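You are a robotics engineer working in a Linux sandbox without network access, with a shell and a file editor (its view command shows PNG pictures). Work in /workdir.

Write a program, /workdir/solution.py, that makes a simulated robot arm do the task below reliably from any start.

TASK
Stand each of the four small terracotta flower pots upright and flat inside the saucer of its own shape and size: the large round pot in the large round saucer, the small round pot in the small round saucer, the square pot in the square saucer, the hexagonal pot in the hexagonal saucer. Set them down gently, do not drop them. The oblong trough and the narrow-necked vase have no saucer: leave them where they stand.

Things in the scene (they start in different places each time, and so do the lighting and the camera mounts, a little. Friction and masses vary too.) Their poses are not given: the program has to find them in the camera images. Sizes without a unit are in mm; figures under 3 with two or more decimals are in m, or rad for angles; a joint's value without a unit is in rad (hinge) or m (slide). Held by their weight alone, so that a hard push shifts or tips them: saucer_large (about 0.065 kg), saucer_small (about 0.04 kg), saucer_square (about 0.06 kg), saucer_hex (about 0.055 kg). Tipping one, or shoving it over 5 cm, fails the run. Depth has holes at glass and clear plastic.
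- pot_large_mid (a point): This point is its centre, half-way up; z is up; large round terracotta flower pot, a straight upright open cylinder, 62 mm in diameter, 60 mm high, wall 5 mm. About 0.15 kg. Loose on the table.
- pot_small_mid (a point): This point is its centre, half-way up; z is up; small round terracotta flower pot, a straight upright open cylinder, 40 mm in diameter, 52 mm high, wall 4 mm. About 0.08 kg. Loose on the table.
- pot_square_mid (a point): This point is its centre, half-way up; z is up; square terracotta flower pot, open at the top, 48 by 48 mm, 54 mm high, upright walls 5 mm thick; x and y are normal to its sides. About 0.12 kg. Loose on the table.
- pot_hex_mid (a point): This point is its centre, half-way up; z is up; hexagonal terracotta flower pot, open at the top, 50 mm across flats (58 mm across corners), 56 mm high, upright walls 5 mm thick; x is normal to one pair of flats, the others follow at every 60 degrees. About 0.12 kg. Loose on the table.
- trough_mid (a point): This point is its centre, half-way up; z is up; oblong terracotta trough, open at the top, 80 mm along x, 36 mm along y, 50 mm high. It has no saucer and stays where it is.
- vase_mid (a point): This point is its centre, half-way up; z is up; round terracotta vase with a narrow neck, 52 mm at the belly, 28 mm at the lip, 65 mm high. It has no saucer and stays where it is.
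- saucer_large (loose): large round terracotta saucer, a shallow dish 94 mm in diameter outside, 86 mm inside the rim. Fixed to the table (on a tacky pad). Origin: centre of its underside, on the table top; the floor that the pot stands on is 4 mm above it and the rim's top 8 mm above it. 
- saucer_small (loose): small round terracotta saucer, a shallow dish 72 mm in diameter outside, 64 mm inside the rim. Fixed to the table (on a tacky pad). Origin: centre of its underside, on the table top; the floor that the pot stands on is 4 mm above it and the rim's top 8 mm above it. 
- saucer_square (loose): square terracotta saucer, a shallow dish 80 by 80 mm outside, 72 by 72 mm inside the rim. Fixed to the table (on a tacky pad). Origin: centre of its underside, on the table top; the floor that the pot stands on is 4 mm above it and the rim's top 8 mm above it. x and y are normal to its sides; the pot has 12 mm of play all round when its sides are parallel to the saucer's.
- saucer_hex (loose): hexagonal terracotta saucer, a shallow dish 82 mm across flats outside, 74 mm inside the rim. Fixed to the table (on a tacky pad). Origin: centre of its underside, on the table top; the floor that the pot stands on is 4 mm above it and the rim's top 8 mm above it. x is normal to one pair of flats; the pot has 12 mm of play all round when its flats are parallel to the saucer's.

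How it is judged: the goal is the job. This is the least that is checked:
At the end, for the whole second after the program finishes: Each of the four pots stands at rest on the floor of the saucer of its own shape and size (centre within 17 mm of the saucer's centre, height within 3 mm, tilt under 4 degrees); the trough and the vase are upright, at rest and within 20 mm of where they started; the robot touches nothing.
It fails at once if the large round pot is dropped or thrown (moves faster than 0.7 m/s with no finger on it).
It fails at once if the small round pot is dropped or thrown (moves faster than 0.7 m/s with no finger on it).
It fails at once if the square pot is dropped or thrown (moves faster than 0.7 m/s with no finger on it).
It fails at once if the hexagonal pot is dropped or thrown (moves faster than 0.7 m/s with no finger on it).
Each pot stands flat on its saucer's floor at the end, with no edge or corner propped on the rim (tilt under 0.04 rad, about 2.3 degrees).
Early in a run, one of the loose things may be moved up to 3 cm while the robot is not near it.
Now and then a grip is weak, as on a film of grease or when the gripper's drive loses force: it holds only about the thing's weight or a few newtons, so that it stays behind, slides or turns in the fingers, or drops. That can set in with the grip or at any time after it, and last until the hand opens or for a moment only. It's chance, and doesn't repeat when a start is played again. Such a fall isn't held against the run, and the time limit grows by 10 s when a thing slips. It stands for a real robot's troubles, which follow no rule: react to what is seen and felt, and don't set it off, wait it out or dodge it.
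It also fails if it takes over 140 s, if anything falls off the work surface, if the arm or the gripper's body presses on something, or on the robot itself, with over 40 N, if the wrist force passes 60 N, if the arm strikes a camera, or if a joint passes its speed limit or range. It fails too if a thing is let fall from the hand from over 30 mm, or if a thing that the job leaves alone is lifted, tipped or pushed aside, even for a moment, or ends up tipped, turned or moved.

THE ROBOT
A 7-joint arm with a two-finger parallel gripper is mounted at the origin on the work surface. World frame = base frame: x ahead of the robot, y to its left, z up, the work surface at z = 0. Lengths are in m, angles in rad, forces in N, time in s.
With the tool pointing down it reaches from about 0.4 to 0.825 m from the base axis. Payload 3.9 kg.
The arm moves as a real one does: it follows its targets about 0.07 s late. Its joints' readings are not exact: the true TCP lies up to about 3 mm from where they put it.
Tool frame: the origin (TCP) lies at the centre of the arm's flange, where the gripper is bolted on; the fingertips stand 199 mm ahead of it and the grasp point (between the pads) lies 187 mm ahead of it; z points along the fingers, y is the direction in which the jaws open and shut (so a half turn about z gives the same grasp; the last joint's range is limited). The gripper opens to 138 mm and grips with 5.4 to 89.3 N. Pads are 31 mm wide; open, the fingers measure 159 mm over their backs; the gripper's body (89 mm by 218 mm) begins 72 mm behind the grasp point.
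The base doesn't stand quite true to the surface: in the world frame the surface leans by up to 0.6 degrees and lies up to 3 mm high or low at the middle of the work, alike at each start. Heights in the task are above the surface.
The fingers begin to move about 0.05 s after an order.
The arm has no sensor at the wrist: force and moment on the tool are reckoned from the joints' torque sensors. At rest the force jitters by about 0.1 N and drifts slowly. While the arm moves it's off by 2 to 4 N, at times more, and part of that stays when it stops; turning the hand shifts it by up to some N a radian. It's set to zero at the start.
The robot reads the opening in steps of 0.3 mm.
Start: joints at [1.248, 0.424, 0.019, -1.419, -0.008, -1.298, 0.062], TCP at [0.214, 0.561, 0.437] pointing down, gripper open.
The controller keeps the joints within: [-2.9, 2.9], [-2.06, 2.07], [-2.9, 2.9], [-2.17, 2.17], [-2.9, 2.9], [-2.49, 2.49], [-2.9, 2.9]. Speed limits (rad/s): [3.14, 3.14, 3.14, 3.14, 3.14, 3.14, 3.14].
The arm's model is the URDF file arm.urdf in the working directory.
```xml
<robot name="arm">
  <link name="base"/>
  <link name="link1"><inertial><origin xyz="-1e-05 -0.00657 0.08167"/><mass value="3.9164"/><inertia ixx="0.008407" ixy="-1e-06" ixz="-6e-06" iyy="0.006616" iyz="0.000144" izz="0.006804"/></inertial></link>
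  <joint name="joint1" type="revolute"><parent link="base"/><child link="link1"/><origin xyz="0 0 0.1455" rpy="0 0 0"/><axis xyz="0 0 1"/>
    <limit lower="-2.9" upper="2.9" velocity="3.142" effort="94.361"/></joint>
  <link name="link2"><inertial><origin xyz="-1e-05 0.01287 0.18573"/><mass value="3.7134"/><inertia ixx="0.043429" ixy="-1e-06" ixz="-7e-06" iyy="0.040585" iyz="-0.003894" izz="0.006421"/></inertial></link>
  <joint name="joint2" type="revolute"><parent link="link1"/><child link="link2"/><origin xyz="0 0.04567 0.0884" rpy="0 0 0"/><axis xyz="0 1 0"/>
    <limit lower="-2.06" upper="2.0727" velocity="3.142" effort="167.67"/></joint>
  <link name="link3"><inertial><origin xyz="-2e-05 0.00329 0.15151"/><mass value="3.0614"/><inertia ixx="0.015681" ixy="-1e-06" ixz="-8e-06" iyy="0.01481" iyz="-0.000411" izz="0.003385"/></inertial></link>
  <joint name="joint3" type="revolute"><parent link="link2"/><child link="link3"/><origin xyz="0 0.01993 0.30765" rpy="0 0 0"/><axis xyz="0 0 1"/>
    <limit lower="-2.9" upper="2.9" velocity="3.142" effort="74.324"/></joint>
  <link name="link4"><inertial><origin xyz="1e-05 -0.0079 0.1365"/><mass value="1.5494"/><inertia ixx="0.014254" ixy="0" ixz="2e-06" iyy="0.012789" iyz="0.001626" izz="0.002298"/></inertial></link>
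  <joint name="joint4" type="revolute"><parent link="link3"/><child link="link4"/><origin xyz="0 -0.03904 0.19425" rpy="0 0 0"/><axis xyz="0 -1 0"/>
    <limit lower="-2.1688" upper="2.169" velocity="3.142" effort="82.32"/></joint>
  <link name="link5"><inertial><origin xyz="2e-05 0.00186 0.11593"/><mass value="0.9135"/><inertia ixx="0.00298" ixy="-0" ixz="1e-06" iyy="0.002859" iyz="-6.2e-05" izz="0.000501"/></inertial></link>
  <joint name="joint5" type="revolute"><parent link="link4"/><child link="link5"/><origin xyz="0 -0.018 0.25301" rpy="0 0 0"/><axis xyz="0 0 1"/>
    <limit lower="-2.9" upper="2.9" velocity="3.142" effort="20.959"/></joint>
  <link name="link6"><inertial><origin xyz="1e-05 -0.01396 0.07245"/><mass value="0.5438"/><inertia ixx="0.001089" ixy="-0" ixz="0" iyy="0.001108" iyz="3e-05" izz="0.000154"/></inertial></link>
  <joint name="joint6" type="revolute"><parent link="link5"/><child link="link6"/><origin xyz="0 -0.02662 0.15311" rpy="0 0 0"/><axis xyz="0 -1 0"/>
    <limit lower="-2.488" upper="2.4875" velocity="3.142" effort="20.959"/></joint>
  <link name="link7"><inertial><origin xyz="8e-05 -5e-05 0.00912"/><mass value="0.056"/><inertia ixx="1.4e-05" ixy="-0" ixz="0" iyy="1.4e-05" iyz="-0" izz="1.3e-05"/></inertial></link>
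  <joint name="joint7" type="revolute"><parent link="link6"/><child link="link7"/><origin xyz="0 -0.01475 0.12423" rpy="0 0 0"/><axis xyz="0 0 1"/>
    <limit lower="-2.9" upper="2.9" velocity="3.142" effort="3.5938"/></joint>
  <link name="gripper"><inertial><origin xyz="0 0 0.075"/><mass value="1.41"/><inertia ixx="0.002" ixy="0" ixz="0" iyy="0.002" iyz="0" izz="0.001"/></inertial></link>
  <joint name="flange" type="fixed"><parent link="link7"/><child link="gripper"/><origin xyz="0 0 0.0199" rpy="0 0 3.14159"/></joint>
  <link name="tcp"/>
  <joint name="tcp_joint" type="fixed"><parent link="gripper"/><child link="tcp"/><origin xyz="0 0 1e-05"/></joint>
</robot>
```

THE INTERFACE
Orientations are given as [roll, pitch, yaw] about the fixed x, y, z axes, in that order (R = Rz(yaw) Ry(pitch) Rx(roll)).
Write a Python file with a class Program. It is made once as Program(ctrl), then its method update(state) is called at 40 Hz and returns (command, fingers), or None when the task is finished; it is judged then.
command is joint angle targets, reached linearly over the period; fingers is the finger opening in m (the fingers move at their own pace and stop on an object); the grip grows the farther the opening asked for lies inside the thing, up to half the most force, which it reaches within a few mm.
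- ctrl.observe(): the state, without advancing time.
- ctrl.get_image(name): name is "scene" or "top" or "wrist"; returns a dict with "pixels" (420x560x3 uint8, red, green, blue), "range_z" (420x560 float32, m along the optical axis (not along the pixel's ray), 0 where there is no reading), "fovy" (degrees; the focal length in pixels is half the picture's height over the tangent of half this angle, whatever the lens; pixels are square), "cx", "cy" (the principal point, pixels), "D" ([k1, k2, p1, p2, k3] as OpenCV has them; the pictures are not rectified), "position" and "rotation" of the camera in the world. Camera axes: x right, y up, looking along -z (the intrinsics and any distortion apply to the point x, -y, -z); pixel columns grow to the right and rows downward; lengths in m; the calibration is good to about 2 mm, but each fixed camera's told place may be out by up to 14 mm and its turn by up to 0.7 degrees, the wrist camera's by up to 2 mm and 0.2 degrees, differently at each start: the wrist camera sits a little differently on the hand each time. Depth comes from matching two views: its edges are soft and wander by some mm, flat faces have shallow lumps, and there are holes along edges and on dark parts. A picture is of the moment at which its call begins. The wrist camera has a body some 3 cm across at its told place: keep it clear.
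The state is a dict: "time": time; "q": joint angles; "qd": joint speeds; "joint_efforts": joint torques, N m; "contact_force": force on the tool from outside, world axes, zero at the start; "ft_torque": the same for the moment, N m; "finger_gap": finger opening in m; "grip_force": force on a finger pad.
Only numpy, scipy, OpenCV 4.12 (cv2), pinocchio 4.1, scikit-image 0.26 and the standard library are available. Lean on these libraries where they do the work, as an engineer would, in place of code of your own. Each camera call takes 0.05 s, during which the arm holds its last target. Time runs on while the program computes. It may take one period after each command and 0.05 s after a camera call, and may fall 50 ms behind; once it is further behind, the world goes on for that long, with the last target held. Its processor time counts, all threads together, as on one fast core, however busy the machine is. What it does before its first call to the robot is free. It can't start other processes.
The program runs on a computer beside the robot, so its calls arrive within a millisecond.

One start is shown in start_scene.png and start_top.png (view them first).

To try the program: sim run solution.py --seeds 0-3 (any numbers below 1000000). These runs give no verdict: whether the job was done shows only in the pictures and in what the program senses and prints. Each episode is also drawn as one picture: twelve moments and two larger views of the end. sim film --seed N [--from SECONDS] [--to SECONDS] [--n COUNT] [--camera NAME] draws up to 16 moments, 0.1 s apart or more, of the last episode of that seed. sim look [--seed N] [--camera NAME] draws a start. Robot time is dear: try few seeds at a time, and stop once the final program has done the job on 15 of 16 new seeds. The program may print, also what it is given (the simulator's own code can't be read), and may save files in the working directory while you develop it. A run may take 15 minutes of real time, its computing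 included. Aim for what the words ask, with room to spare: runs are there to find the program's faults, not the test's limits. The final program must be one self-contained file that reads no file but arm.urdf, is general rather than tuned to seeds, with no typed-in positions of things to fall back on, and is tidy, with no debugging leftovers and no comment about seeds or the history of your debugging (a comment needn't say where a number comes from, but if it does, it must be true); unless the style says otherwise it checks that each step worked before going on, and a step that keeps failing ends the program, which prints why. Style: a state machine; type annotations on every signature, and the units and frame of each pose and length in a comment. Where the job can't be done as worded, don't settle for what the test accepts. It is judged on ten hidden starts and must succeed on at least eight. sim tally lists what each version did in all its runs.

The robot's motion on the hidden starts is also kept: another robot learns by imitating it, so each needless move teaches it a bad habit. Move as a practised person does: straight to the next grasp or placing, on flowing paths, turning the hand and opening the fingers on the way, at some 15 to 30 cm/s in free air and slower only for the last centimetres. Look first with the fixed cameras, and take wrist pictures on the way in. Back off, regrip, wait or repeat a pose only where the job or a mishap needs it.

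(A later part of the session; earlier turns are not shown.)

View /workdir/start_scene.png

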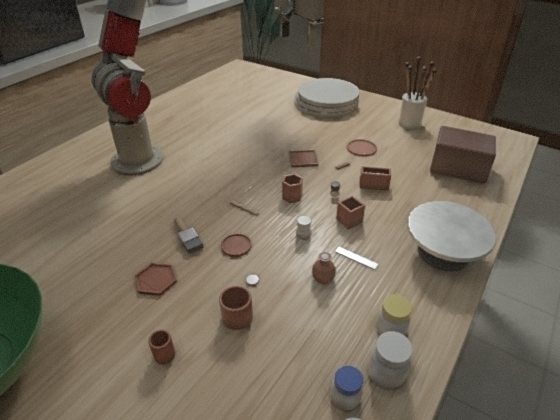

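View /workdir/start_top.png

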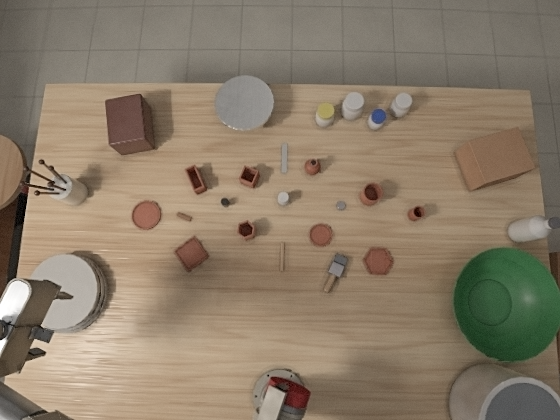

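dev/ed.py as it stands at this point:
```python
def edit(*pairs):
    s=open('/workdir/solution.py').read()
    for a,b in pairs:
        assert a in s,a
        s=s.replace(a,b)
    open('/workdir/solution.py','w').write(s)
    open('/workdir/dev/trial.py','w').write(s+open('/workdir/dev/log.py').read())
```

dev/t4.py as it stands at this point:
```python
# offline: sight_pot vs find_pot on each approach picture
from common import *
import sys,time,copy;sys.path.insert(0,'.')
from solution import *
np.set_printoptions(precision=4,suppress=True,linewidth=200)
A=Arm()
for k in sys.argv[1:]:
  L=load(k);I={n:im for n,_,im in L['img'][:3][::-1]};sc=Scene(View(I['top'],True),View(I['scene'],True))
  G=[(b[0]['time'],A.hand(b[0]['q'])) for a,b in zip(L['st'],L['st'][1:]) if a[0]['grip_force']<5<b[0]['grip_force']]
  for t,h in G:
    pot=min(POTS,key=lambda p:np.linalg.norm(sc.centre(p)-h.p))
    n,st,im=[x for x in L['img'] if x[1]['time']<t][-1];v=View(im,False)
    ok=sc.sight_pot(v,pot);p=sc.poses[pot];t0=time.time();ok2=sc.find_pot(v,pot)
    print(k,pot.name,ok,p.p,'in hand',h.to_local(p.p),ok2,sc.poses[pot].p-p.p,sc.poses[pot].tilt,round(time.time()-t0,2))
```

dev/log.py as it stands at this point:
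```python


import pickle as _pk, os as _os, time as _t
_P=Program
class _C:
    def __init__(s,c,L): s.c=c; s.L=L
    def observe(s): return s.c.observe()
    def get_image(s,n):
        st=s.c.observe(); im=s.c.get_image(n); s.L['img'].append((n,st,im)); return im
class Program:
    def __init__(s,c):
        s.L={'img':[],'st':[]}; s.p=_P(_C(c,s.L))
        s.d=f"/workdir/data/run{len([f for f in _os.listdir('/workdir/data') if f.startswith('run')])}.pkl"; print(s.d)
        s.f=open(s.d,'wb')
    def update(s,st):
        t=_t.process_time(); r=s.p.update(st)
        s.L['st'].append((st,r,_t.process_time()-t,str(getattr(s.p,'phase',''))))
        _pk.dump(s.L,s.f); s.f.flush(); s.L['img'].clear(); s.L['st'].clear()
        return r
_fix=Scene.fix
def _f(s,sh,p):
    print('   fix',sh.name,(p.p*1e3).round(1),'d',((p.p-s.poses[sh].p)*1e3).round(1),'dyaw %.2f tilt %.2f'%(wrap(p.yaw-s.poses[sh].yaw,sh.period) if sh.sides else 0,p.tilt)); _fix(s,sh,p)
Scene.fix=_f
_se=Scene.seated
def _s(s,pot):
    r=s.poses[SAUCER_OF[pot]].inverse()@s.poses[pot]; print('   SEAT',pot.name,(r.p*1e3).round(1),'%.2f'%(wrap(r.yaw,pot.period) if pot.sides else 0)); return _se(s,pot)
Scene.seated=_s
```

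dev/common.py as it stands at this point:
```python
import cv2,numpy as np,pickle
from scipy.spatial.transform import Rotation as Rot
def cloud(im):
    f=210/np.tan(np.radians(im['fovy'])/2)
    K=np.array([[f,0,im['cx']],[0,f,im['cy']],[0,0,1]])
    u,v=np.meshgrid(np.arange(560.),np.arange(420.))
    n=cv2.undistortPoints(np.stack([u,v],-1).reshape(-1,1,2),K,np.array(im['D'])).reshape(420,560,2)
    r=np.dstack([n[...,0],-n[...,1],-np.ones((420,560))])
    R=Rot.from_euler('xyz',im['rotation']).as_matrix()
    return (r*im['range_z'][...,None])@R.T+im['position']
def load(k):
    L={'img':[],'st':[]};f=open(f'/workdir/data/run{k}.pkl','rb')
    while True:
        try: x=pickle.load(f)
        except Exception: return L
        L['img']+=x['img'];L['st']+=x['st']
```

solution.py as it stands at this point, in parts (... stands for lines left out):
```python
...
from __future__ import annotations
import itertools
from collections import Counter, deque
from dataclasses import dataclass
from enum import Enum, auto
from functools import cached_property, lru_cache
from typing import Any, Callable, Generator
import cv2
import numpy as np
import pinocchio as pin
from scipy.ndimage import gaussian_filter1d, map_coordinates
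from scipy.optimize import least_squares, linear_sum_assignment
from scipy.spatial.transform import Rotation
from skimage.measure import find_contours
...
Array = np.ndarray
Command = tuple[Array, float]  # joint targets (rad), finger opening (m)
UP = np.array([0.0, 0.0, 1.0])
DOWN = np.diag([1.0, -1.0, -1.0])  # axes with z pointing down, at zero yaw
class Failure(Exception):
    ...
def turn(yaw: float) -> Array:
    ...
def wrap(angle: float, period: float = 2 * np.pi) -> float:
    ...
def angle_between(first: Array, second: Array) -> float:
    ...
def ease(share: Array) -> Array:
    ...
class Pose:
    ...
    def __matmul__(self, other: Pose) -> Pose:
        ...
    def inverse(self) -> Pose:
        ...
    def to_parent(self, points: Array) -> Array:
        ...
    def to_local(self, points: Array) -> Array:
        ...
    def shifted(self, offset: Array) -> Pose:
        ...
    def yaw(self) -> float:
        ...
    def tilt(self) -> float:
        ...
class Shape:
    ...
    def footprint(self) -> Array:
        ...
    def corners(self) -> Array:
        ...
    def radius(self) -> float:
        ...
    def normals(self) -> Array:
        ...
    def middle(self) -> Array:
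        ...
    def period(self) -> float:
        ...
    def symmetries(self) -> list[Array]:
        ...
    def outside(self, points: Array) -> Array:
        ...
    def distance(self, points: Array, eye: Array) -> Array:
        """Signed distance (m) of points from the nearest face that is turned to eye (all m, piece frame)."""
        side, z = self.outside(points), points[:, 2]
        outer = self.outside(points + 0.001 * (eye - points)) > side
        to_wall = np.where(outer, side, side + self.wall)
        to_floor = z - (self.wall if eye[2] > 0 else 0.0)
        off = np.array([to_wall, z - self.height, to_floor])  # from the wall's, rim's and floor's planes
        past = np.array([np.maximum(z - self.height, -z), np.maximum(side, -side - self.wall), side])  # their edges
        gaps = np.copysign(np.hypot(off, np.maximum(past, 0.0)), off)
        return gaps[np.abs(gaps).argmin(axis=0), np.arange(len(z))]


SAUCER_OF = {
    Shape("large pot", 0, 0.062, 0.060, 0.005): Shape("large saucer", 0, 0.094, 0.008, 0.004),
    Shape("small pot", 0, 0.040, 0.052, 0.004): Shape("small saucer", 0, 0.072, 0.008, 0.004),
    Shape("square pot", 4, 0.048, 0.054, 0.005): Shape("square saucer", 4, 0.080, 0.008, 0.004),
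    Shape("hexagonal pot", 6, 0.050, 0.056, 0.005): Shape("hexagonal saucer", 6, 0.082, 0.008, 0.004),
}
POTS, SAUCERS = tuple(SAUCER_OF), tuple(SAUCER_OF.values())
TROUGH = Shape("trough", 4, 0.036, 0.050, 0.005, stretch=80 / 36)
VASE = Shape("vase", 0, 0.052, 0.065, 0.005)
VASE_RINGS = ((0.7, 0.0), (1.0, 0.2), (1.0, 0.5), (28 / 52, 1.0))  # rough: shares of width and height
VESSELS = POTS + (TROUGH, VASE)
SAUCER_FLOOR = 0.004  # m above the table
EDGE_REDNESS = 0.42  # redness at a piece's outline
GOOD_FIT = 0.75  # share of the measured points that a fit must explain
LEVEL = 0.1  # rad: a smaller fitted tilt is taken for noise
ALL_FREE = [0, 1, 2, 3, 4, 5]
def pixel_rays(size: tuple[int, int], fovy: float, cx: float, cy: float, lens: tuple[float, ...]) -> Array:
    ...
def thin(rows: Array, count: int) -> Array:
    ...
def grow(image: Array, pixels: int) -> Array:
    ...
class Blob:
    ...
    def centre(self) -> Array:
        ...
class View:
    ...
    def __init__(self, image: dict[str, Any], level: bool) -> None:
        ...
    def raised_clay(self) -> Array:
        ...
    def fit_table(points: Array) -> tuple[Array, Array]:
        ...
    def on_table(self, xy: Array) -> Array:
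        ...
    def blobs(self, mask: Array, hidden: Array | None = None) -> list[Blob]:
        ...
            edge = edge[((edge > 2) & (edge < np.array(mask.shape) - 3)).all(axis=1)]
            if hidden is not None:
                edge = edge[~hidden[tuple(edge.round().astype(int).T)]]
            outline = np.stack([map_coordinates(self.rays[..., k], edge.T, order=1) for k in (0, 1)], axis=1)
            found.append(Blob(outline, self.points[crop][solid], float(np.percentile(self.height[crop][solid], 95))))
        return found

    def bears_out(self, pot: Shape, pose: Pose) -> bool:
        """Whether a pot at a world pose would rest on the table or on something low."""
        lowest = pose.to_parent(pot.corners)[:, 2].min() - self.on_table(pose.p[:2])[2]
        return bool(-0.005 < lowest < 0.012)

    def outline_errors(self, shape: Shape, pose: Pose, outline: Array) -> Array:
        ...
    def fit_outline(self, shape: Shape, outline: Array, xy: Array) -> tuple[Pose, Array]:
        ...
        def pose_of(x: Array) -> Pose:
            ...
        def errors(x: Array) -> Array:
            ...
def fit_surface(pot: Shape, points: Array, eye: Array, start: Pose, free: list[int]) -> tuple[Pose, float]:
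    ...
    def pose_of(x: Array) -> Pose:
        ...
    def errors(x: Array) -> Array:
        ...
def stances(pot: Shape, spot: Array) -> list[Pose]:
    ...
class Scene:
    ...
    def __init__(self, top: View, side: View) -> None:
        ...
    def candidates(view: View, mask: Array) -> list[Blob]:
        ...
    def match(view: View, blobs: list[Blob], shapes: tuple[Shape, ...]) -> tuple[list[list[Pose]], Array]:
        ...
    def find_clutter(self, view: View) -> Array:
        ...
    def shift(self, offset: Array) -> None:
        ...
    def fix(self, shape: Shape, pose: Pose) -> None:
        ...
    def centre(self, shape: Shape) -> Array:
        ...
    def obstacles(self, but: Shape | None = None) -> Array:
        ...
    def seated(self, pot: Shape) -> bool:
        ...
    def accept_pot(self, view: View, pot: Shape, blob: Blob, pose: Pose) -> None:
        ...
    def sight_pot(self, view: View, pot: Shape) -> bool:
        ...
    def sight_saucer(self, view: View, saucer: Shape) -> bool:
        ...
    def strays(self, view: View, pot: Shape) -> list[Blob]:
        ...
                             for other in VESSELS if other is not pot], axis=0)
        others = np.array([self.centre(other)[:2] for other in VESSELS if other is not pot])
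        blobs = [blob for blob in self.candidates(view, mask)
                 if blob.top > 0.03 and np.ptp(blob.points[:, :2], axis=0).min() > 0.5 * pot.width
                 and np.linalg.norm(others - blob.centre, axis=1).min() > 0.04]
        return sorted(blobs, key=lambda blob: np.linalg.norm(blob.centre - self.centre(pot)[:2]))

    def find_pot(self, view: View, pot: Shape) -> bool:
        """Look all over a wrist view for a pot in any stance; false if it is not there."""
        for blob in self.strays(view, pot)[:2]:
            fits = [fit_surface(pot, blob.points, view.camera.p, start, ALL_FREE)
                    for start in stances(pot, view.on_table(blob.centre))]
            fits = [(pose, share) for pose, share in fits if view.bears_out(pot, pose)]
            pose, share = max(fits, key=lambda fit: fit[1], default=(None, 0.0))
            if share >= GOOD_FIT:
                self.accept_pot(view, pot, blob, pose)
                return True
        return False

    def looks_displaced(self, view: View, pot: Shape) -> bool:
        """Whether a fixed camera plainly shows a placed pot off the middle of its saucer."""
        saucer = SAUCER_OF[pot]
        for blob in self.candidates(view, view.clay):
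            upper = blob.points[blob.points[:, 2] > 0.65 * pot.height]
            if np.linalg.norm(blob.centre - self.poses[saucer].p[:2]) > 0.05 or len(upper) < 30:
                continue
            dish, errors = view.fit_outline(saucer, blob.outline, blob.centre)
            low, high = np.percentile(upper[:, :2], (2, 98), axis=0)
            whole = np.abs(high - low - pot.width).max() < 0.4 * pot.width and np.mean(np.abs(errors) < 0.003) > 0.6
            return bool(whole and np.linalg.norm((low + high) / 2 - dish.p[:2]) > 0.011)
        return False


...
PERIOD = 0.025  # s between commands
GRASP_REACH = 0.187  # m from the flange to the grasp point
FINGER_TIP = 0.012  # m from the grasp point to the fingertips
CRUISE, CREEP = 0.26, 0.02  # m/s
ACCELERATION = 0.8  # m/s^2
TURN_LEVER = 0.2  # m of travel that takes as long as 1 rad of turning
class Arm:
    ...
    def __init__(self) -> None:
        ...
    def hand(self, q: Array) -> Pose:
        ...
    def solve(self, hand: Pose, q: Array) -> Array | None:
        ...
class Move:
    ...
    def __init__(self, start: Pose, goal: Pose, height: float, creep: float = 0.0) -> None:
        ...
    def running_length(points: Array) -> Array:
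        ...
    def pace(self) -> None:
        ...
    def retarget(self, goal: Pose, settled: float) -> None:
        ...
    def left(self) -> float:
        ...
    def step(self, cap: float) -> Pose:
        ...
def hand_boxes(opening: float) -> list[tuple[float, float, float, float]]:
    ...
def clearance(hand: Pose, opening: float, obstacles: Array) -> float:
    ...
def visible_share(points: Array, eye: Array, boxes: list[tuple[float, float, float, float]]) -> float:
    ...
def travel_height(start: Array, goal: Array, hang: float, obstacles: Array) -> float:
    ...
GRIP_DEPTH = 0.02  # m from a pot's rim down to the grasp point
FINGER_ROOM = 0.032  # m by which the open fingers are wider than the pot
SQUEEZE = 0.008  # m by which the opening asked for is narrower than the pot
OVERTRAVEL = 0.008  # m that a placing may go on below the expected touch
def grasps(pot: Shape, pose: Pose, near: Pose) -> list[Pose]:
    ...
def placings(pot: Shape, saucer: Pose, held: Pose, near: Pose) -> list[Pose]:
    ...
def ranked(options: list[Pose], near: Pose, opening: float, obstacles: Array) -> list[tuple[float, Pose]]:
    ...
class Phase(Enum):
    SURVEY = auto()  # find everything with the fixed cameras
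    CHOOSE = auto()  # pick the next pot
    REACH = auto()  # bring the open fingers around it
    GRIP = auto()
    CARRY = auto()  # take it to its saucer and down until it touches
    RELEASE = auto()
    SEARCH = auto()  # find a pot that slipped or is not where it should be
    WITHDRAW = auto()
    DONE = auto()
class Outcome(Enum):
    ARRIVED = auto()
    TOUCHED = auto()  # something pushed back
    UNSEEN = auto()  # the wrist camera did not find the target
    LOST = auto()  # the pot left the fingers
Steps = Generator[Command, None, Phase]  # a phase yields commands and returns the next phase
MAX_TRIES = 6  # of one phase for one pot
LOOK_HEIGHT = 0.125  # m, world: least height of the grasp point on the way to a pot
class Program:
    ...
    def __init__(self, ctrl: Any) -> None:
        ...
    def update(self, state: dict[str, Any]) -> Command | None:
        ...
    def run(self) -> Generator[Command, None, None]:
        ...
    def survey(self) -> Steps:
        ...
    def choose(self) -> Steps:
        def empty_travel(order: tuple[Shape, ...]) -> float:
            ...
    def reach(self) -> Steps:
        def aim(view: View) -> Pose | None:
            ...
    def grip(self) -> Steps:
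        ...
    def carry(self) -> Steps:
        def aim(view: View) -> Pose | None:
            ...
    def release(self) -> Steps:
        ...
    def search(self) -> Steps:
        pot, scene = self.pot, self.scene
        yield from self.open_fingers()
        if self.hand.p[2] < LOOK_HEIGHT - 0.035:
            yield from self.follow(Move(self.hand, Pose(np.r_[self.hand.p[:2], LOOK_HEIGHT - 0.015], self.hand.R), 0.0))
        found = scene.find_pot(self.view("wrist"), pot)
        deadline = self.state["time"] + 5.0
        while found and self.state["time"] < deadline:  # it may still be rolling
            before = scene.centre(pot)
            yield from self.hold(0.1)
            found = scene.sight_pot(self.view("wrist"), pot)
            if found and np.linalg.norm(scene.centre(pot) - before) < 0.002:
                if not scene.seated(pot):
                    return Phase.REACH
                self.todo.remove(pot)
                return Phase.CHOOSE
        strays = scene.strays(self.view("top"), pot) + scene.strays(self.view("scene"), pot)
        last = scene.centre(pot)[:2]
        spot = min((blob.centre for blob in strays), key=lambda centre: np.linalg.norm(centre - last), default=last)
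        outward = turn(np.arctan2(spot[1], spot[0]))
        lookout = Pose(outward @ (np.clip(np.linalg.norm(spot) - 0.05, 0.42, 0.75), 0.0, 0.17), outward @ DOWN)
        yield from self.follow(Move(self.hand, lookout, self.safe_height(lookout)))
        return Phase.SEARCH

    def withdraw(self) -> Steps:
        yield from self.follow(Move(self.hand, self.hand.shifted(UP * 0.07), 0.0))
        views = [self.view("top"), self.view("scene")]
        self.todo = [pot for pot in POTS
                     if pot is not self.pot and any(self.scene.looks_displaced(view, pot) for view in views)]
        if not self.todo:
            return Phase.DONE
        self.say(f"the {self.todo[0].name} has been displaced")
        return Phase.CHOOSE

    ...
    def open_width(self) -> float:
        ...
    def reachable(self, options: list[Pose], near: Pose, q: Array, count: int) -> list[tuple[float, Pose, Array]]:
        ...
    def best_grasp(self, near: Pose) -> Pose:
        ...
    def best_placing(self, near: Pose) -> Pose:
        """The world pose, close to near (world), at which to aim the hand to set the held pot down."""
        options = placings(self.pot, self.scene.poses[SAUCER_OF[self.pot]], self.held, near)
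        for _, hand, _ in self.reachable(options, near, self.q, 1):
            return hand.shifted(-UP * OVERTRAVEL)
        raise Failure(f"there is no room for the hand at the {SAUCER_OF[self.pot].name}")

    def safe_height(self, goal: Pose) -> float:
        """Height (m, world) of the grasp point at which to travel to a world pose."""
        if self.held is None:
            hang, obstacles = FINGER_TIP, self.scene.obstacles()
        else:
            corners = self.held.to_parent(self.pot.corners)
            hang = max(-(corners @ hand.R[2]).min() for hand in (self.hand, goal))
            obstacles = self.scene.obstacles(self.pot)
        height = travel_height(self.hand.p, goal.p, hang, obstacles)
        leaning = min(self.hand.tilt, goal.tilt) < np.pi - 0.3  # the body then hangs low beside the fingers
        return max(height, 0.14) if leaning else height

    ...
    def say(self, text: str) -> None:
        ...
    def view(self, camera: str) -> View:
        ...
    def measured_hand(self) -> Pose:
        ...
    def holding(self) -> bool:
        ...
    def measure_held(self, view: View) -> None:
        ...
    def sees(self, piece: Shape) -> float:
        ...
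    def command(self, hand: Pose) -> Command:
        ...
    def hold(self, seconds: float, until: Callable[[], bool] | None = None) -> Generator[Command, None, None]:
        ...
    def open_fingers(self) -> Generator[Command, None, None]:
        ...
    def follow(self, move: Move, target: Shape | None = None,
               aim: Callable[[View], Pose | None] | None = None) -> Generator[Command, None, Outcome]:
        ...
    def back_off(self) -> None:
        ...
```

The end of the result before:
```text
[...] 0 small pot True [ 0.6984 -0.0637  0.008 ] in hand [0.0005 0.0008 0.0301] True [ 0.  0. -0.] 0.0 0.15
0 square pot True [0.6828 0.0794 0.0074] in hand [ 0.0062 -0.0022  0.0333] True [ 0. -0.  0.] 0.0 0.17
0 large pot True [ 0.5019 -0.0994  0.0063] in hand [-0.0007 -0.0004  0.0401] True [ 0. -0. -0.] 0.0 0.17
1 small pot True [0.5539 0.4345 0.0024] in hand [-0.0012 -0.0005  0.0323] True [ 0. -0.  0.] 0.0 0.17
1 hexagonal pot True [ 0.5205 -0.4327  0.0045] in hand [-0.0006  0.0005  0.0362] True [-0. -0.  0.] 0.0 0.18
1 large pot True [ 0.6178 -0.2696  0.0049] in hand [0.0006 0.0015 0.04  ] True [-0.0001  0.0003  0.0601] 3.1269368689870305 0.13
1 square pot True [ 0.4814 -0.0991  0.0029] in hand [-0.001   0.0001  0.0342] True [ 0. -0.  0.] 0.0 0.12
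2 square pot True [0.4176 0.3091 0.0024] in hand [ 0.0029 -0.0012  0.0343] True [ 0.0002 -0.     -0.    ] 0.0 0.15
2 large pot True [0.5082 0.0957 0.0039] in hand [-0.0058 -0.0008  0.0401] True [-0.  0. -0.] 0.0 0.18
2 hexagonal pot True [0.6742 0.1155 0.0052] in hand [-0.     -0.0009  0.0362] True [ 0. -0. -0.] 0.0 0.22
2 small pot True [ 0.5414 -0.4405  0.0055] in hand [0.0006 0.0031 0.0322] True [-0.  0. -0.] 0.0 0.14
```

```bash
cd /workdir/dev; python3 - <<'E'
from ed import edit
s=open('../solution.py').read()
a=s.index("    def find_pot(");b=s.index("    def looks_displaced")
c=s.index("        strays = scene.strays(self.view");d=s.index("    def withdraw(")
edit(("to_wall = np.where(outer, side,","to_wall = np.where(outer | (eye[2] < self.height), side,"),
(s[a:b],'''    def find_pot(self, view: View, pot: Shape) -> bool:
        """Look all over a wrist view for a pot in any stance; false if it is not there, or its mouth is in doubt."""
        for blob in self.strays(view, pot)[:2]:
            fits = [fit_surface(pot, blob.points, view.camera.p, start, ALL_FREE)
                    for start in stances(pot, view.on_table(blob.centre))]
            fits = [(pose, share) for pose, share in fits if view.supports(pot, pose)]
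            pose, share = max(fits, key=lambda fit: fit[1], default=(None, 0.0))
            if share >= GOOD_FIT:
                self.accept_pot(view, pot, blob, pose)
                return all(rival < share - 0.03 for other, rival in fits if other.R[:, 2] @ pose.R[:, 2] < -0.5)
        return False

'''),("def bears_out","def supports"),
(s[c:d],'''        lookout = self.lookout(scene.strays(self.view("top"), pot) + scene.strays(self.view("scene"), pot))
        yield from self.follow(Move(self.hand, lookout, self.safe_height(lookout)))
        return Phase.SEARCH

'''),
('''    def safe_height(''','''    def lookout(self, strays: list[Blob]) -> Pose:
        """A world pose of the hand from which to look at the likeliest stray, or where the pot was last known."""
        last = self.scene.centre(self.pot)[:2]
        spot = min((blob.centre for blob in strays), key=lambda centre: np.linalg.norm(centre - last), default=last)
        axis = self.scene.poses[self.pot].R[:2, 2]
        spot = spot + 0.1 * axis * np.sign(axis @ spot)  # a pot on its side is viewed from beyond one end
        outward = turn(np.arctan2(spot[1], spot[0]))
        return Pose(outward @ (np.clip(np.linalg.norm(spot) - 0.05, 0.42, 0.8), 0.0, 0.17), outward @ DOWN)

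    def safe_height('''))
l=open('log.py').read()
l=l.replace("s.f=open(s.d,'wb')","s.f=open(s.d,'wb')").replace('''s.d=f"/workdir/data/run{len([f for f in _os.listdir('/workdir/data') if f.startswith('run')])}.pkl"; print(s.d)
        s.f=open(s.d,'wb')''','''k=0
        while True:
            try: s.f=open(f'/workdir/data/run{k}.pkl','xb'); break
            except FileExistsError: k+=1
        print('log',k)''')
l=l.replace("    print('   fix'","    if np.linalg.norm(p.p-s.poses[sh].p)>(.003 if sh in s.errors else .012) or p.tilt>0: print('   fix'").replace("; _fix(s,sh,p)","\n    _fix(s,sh,p)")
l+='''def _w(n):
    o=getattr(Scene,n)
    def f(s,v,sh):
        r=o(s,v,sh)
        if not r: print('   miss',n,sh.name)
        return r
    setattr(Scene,n,f)
for _n in ('sight_pot','sight_saucer','find_pot'): _w(_n)
'''
open('log.py','w').write(l);edit()
E
cd ..; python3 dev/t4.py 1 | cut -c1-150; sim run dev/trial.py --seeds 3-8
```

```text
1 small pot True [0.5539 0.4345 0.0024] in hand [-0.0012 -0.0005  0.0323] True [ 0. -0.  0.] 0.0 0.15
1 hexagonal pot True [ 0.5205 -0.4327  0.0045] in hand [-0.0006  0.0005  0.0362] True [-0. -0.  0.] 0.0 0.14
1 large pot True [ 0.6178 -0.2696  0.0049] in hand [0.0006 0.0015 0.04  ] True [-0.  0. -0.] 0.0 0.08
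1 square pot True [ 0.4814 -0.0991  0.0029] in hand [-0.001   0.0001  0.0342] True [ 0. -0.  0.] 0.0 0.12
seed 3: ran (27.77 s, 0.34 s of it while the program computed)
  peaks (forces smoothed over 0.04 s; joint_speed as a share of its limit): {'wrist_N': 8.1, 'joint_speed': 0.37}
  printed:
    log 4
       fix small pot [521.3 433.9   2.8] d [10.4 -7.   2.8] dyaw 0.00 tilt 0.00
       SEAT small pot [ 0.4 -0.1  4. ] 0.00
       fix large pot [ 377.5 -287.1    3.3] d [-21.6   2.    0.5] dyaw 0.00 tilt 0.00
       SEAT large pot [-0.8 -2.8  4. ] 0.00
       SEAT hexagonal pot [-0.8 -2.   4. ] 0.01
       miss sight_pot square pot
    24.3 s: the square pot does not look seated
       SEAT square pot [ 0.7 -3.2  3.9] -0.01
    26.4 s: all four pots stand in their saucers
seed 4: ran (28.67 s, 0.27 s of it while the program computed)
  peaks (forces smoothed over 0.04 s; joint_speed as a share of its limit): {'wrist_N': 7.15, 'joint_speed': 0.39}
  printed:
    log 3
       fix small pot [555.2 448.2   1.3] d [11.  -5.5  1.3] dyaw 0.00 tilt 0.00
       SEAT small pot [ 0.1 -0.3  4. ] 0.00
       miss sight_saucer large saucer
       miss sight_saucer large saucer
       miss sight_saucer large saucer
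    12.8 s: carrying the large pot ended early (UNSEEN)
       fix large saucer [ 477.5 -103.6    1.8] d [-7.3 17.4  0.4] dyaw 0.00 tilt 0.00
       SEAT large pot [ 0.5 -0.2  4. ] 0.00
       SEAT hexagonal pot [-0.1 -2.3  4. ] 0.02
       SEAT square pot [0.3 0.  4. ] 0.01
    27.3 s: all four pots stand in their saucers
seed 5: ran (26.48 s, 0.23 s of it while the program computed)
  peaks (forces smoothed over 0.04 s; joint_speed as a share of its limit): {'wrist_N': 9.13, 'joint_speed': 0.25}
  printed:
    log 6
       SEAT hexagonal pot [ 1.4 -0.2  4. ] -0.05
       fix small saucer [709.9  93.5   3.7] d [ 17.2 -14.4   1.7] dyaw 0.00 tilt 0.00
       SEAT small pot [ 0.2 -0.5  4. ] 0.00
       SEAT square pot [ 2.2 -2.3  4. ] 0.01
       SEAT large pot [ 0.5 -0.8  4. ] 0.00
    25.0 s: all four pots stand in their saucers
seed 6: ran (27.35 s, 0.25 s of it while the program computed)
  peaks (forces smoothed over 0.04 s; joint_speed as a share of its limit): {'wrist_N': 7.64, 'joint_speed': 0.64}
  printed:
    log 5
       fix small pot [509.9 411.9   3.5] d [ 19.1 -10.8   3.5] dyaw 0.00 tilt 0.00
       SEAT small pot [ 0.2 -0.9  4. ] 0.00
       fix large saucer [ 681.  -101.2    6.4] d [-16.9 -11.1   1.7] dyaw 0.00 tilt 0.00
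       SEAT large pot [0.5 0.3 4. ] 0.00
       SEAT square pot [ 0.6 -2.3  4. ] 0.01
       SEAT hexagonal pot [-0.1 -1.4  4. ] 0.01
    25.9 s: all four pots stand in their saucers
seed 7: ran (30.35 s, 0.23 s of it while the program computed)
  peaks (forces smoothed over 0.04 s; joint_speed as a share of its limit): {'wrist_N': 7.66, 'joint_speed': 0.42}
  printed:
    log 7
       fix hexagonal pot [556.5 441.5   3.5] d [18.4 -6.   3.5] dyaw -0.34 tilt 0.00
       fix hexagonal saucer [525.7 -99.2   4.5] d [30.1  5.5  2.8] dyaw 0.01 tilt 0.00
       SEAT hexagonal pot [1.7 0.3 4. ] 0.02
       miss sight_saucer square saucer
       SEAT square pot [-1.5  0.   4. ] 0.01
       SEAT large pot [ 0.7 -1.5  4. ] 0.00
       SEAT small pot [2.8 1.8 4. ] 0.00
    28.9 s: all four pots stand in their saucers
seed 8: ran (29.15 s, 0.28 s of it while the program computed)
  peaks (forces smoothed over 0.04 s; joint_speed as a share of its limit): {'wrist_N': 9.84, 'joint_speed': 0.35}
  printed:
    log 8
       miss sight_saucer square saucer
       fix square pot [472.5  84.9   6.8] d [-0.2  0.1 -0.4] dyaw 0.01 tilt 0.00
       SEAT square pot [-1.7 -0.8  4. ] -0.00
       SEAT small pot [ 0.8 -0.8  4. ] 0.00
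       miss sight_saucer large saucer
       fix large saucer [ 515.6 -105.     3.8] d [16.7  6.   0.5] dyaw 0.00 tilt 0.00
       SEAT large pot [-0.1 -2.   4. ] 0.00
       SEAT hexagonal pot [2.7 1.  4. ] 0.02
    23.0 s: the large pot has been displaced
       SEAT large pot [ 1.3 -0.2  4. ] 0.00
    27.8 s: all four pots stand in their saucers
seed 3 drawn, picture: /workdir/pics/film_11_3.png
seed 4 drawn, picture: /workdir/pics/film_11_4.png
seed 5 drawn, picture: /workdir/pics/film_11_5.png
seed 6 drawn, picture: /workdir/pics/film_11_6.png
seed 7 drawn, picture: /workdir/pics/film_11_7.png
seed 8 drawn, picture: /workdir/pics/film_11_8.png
6 run
```

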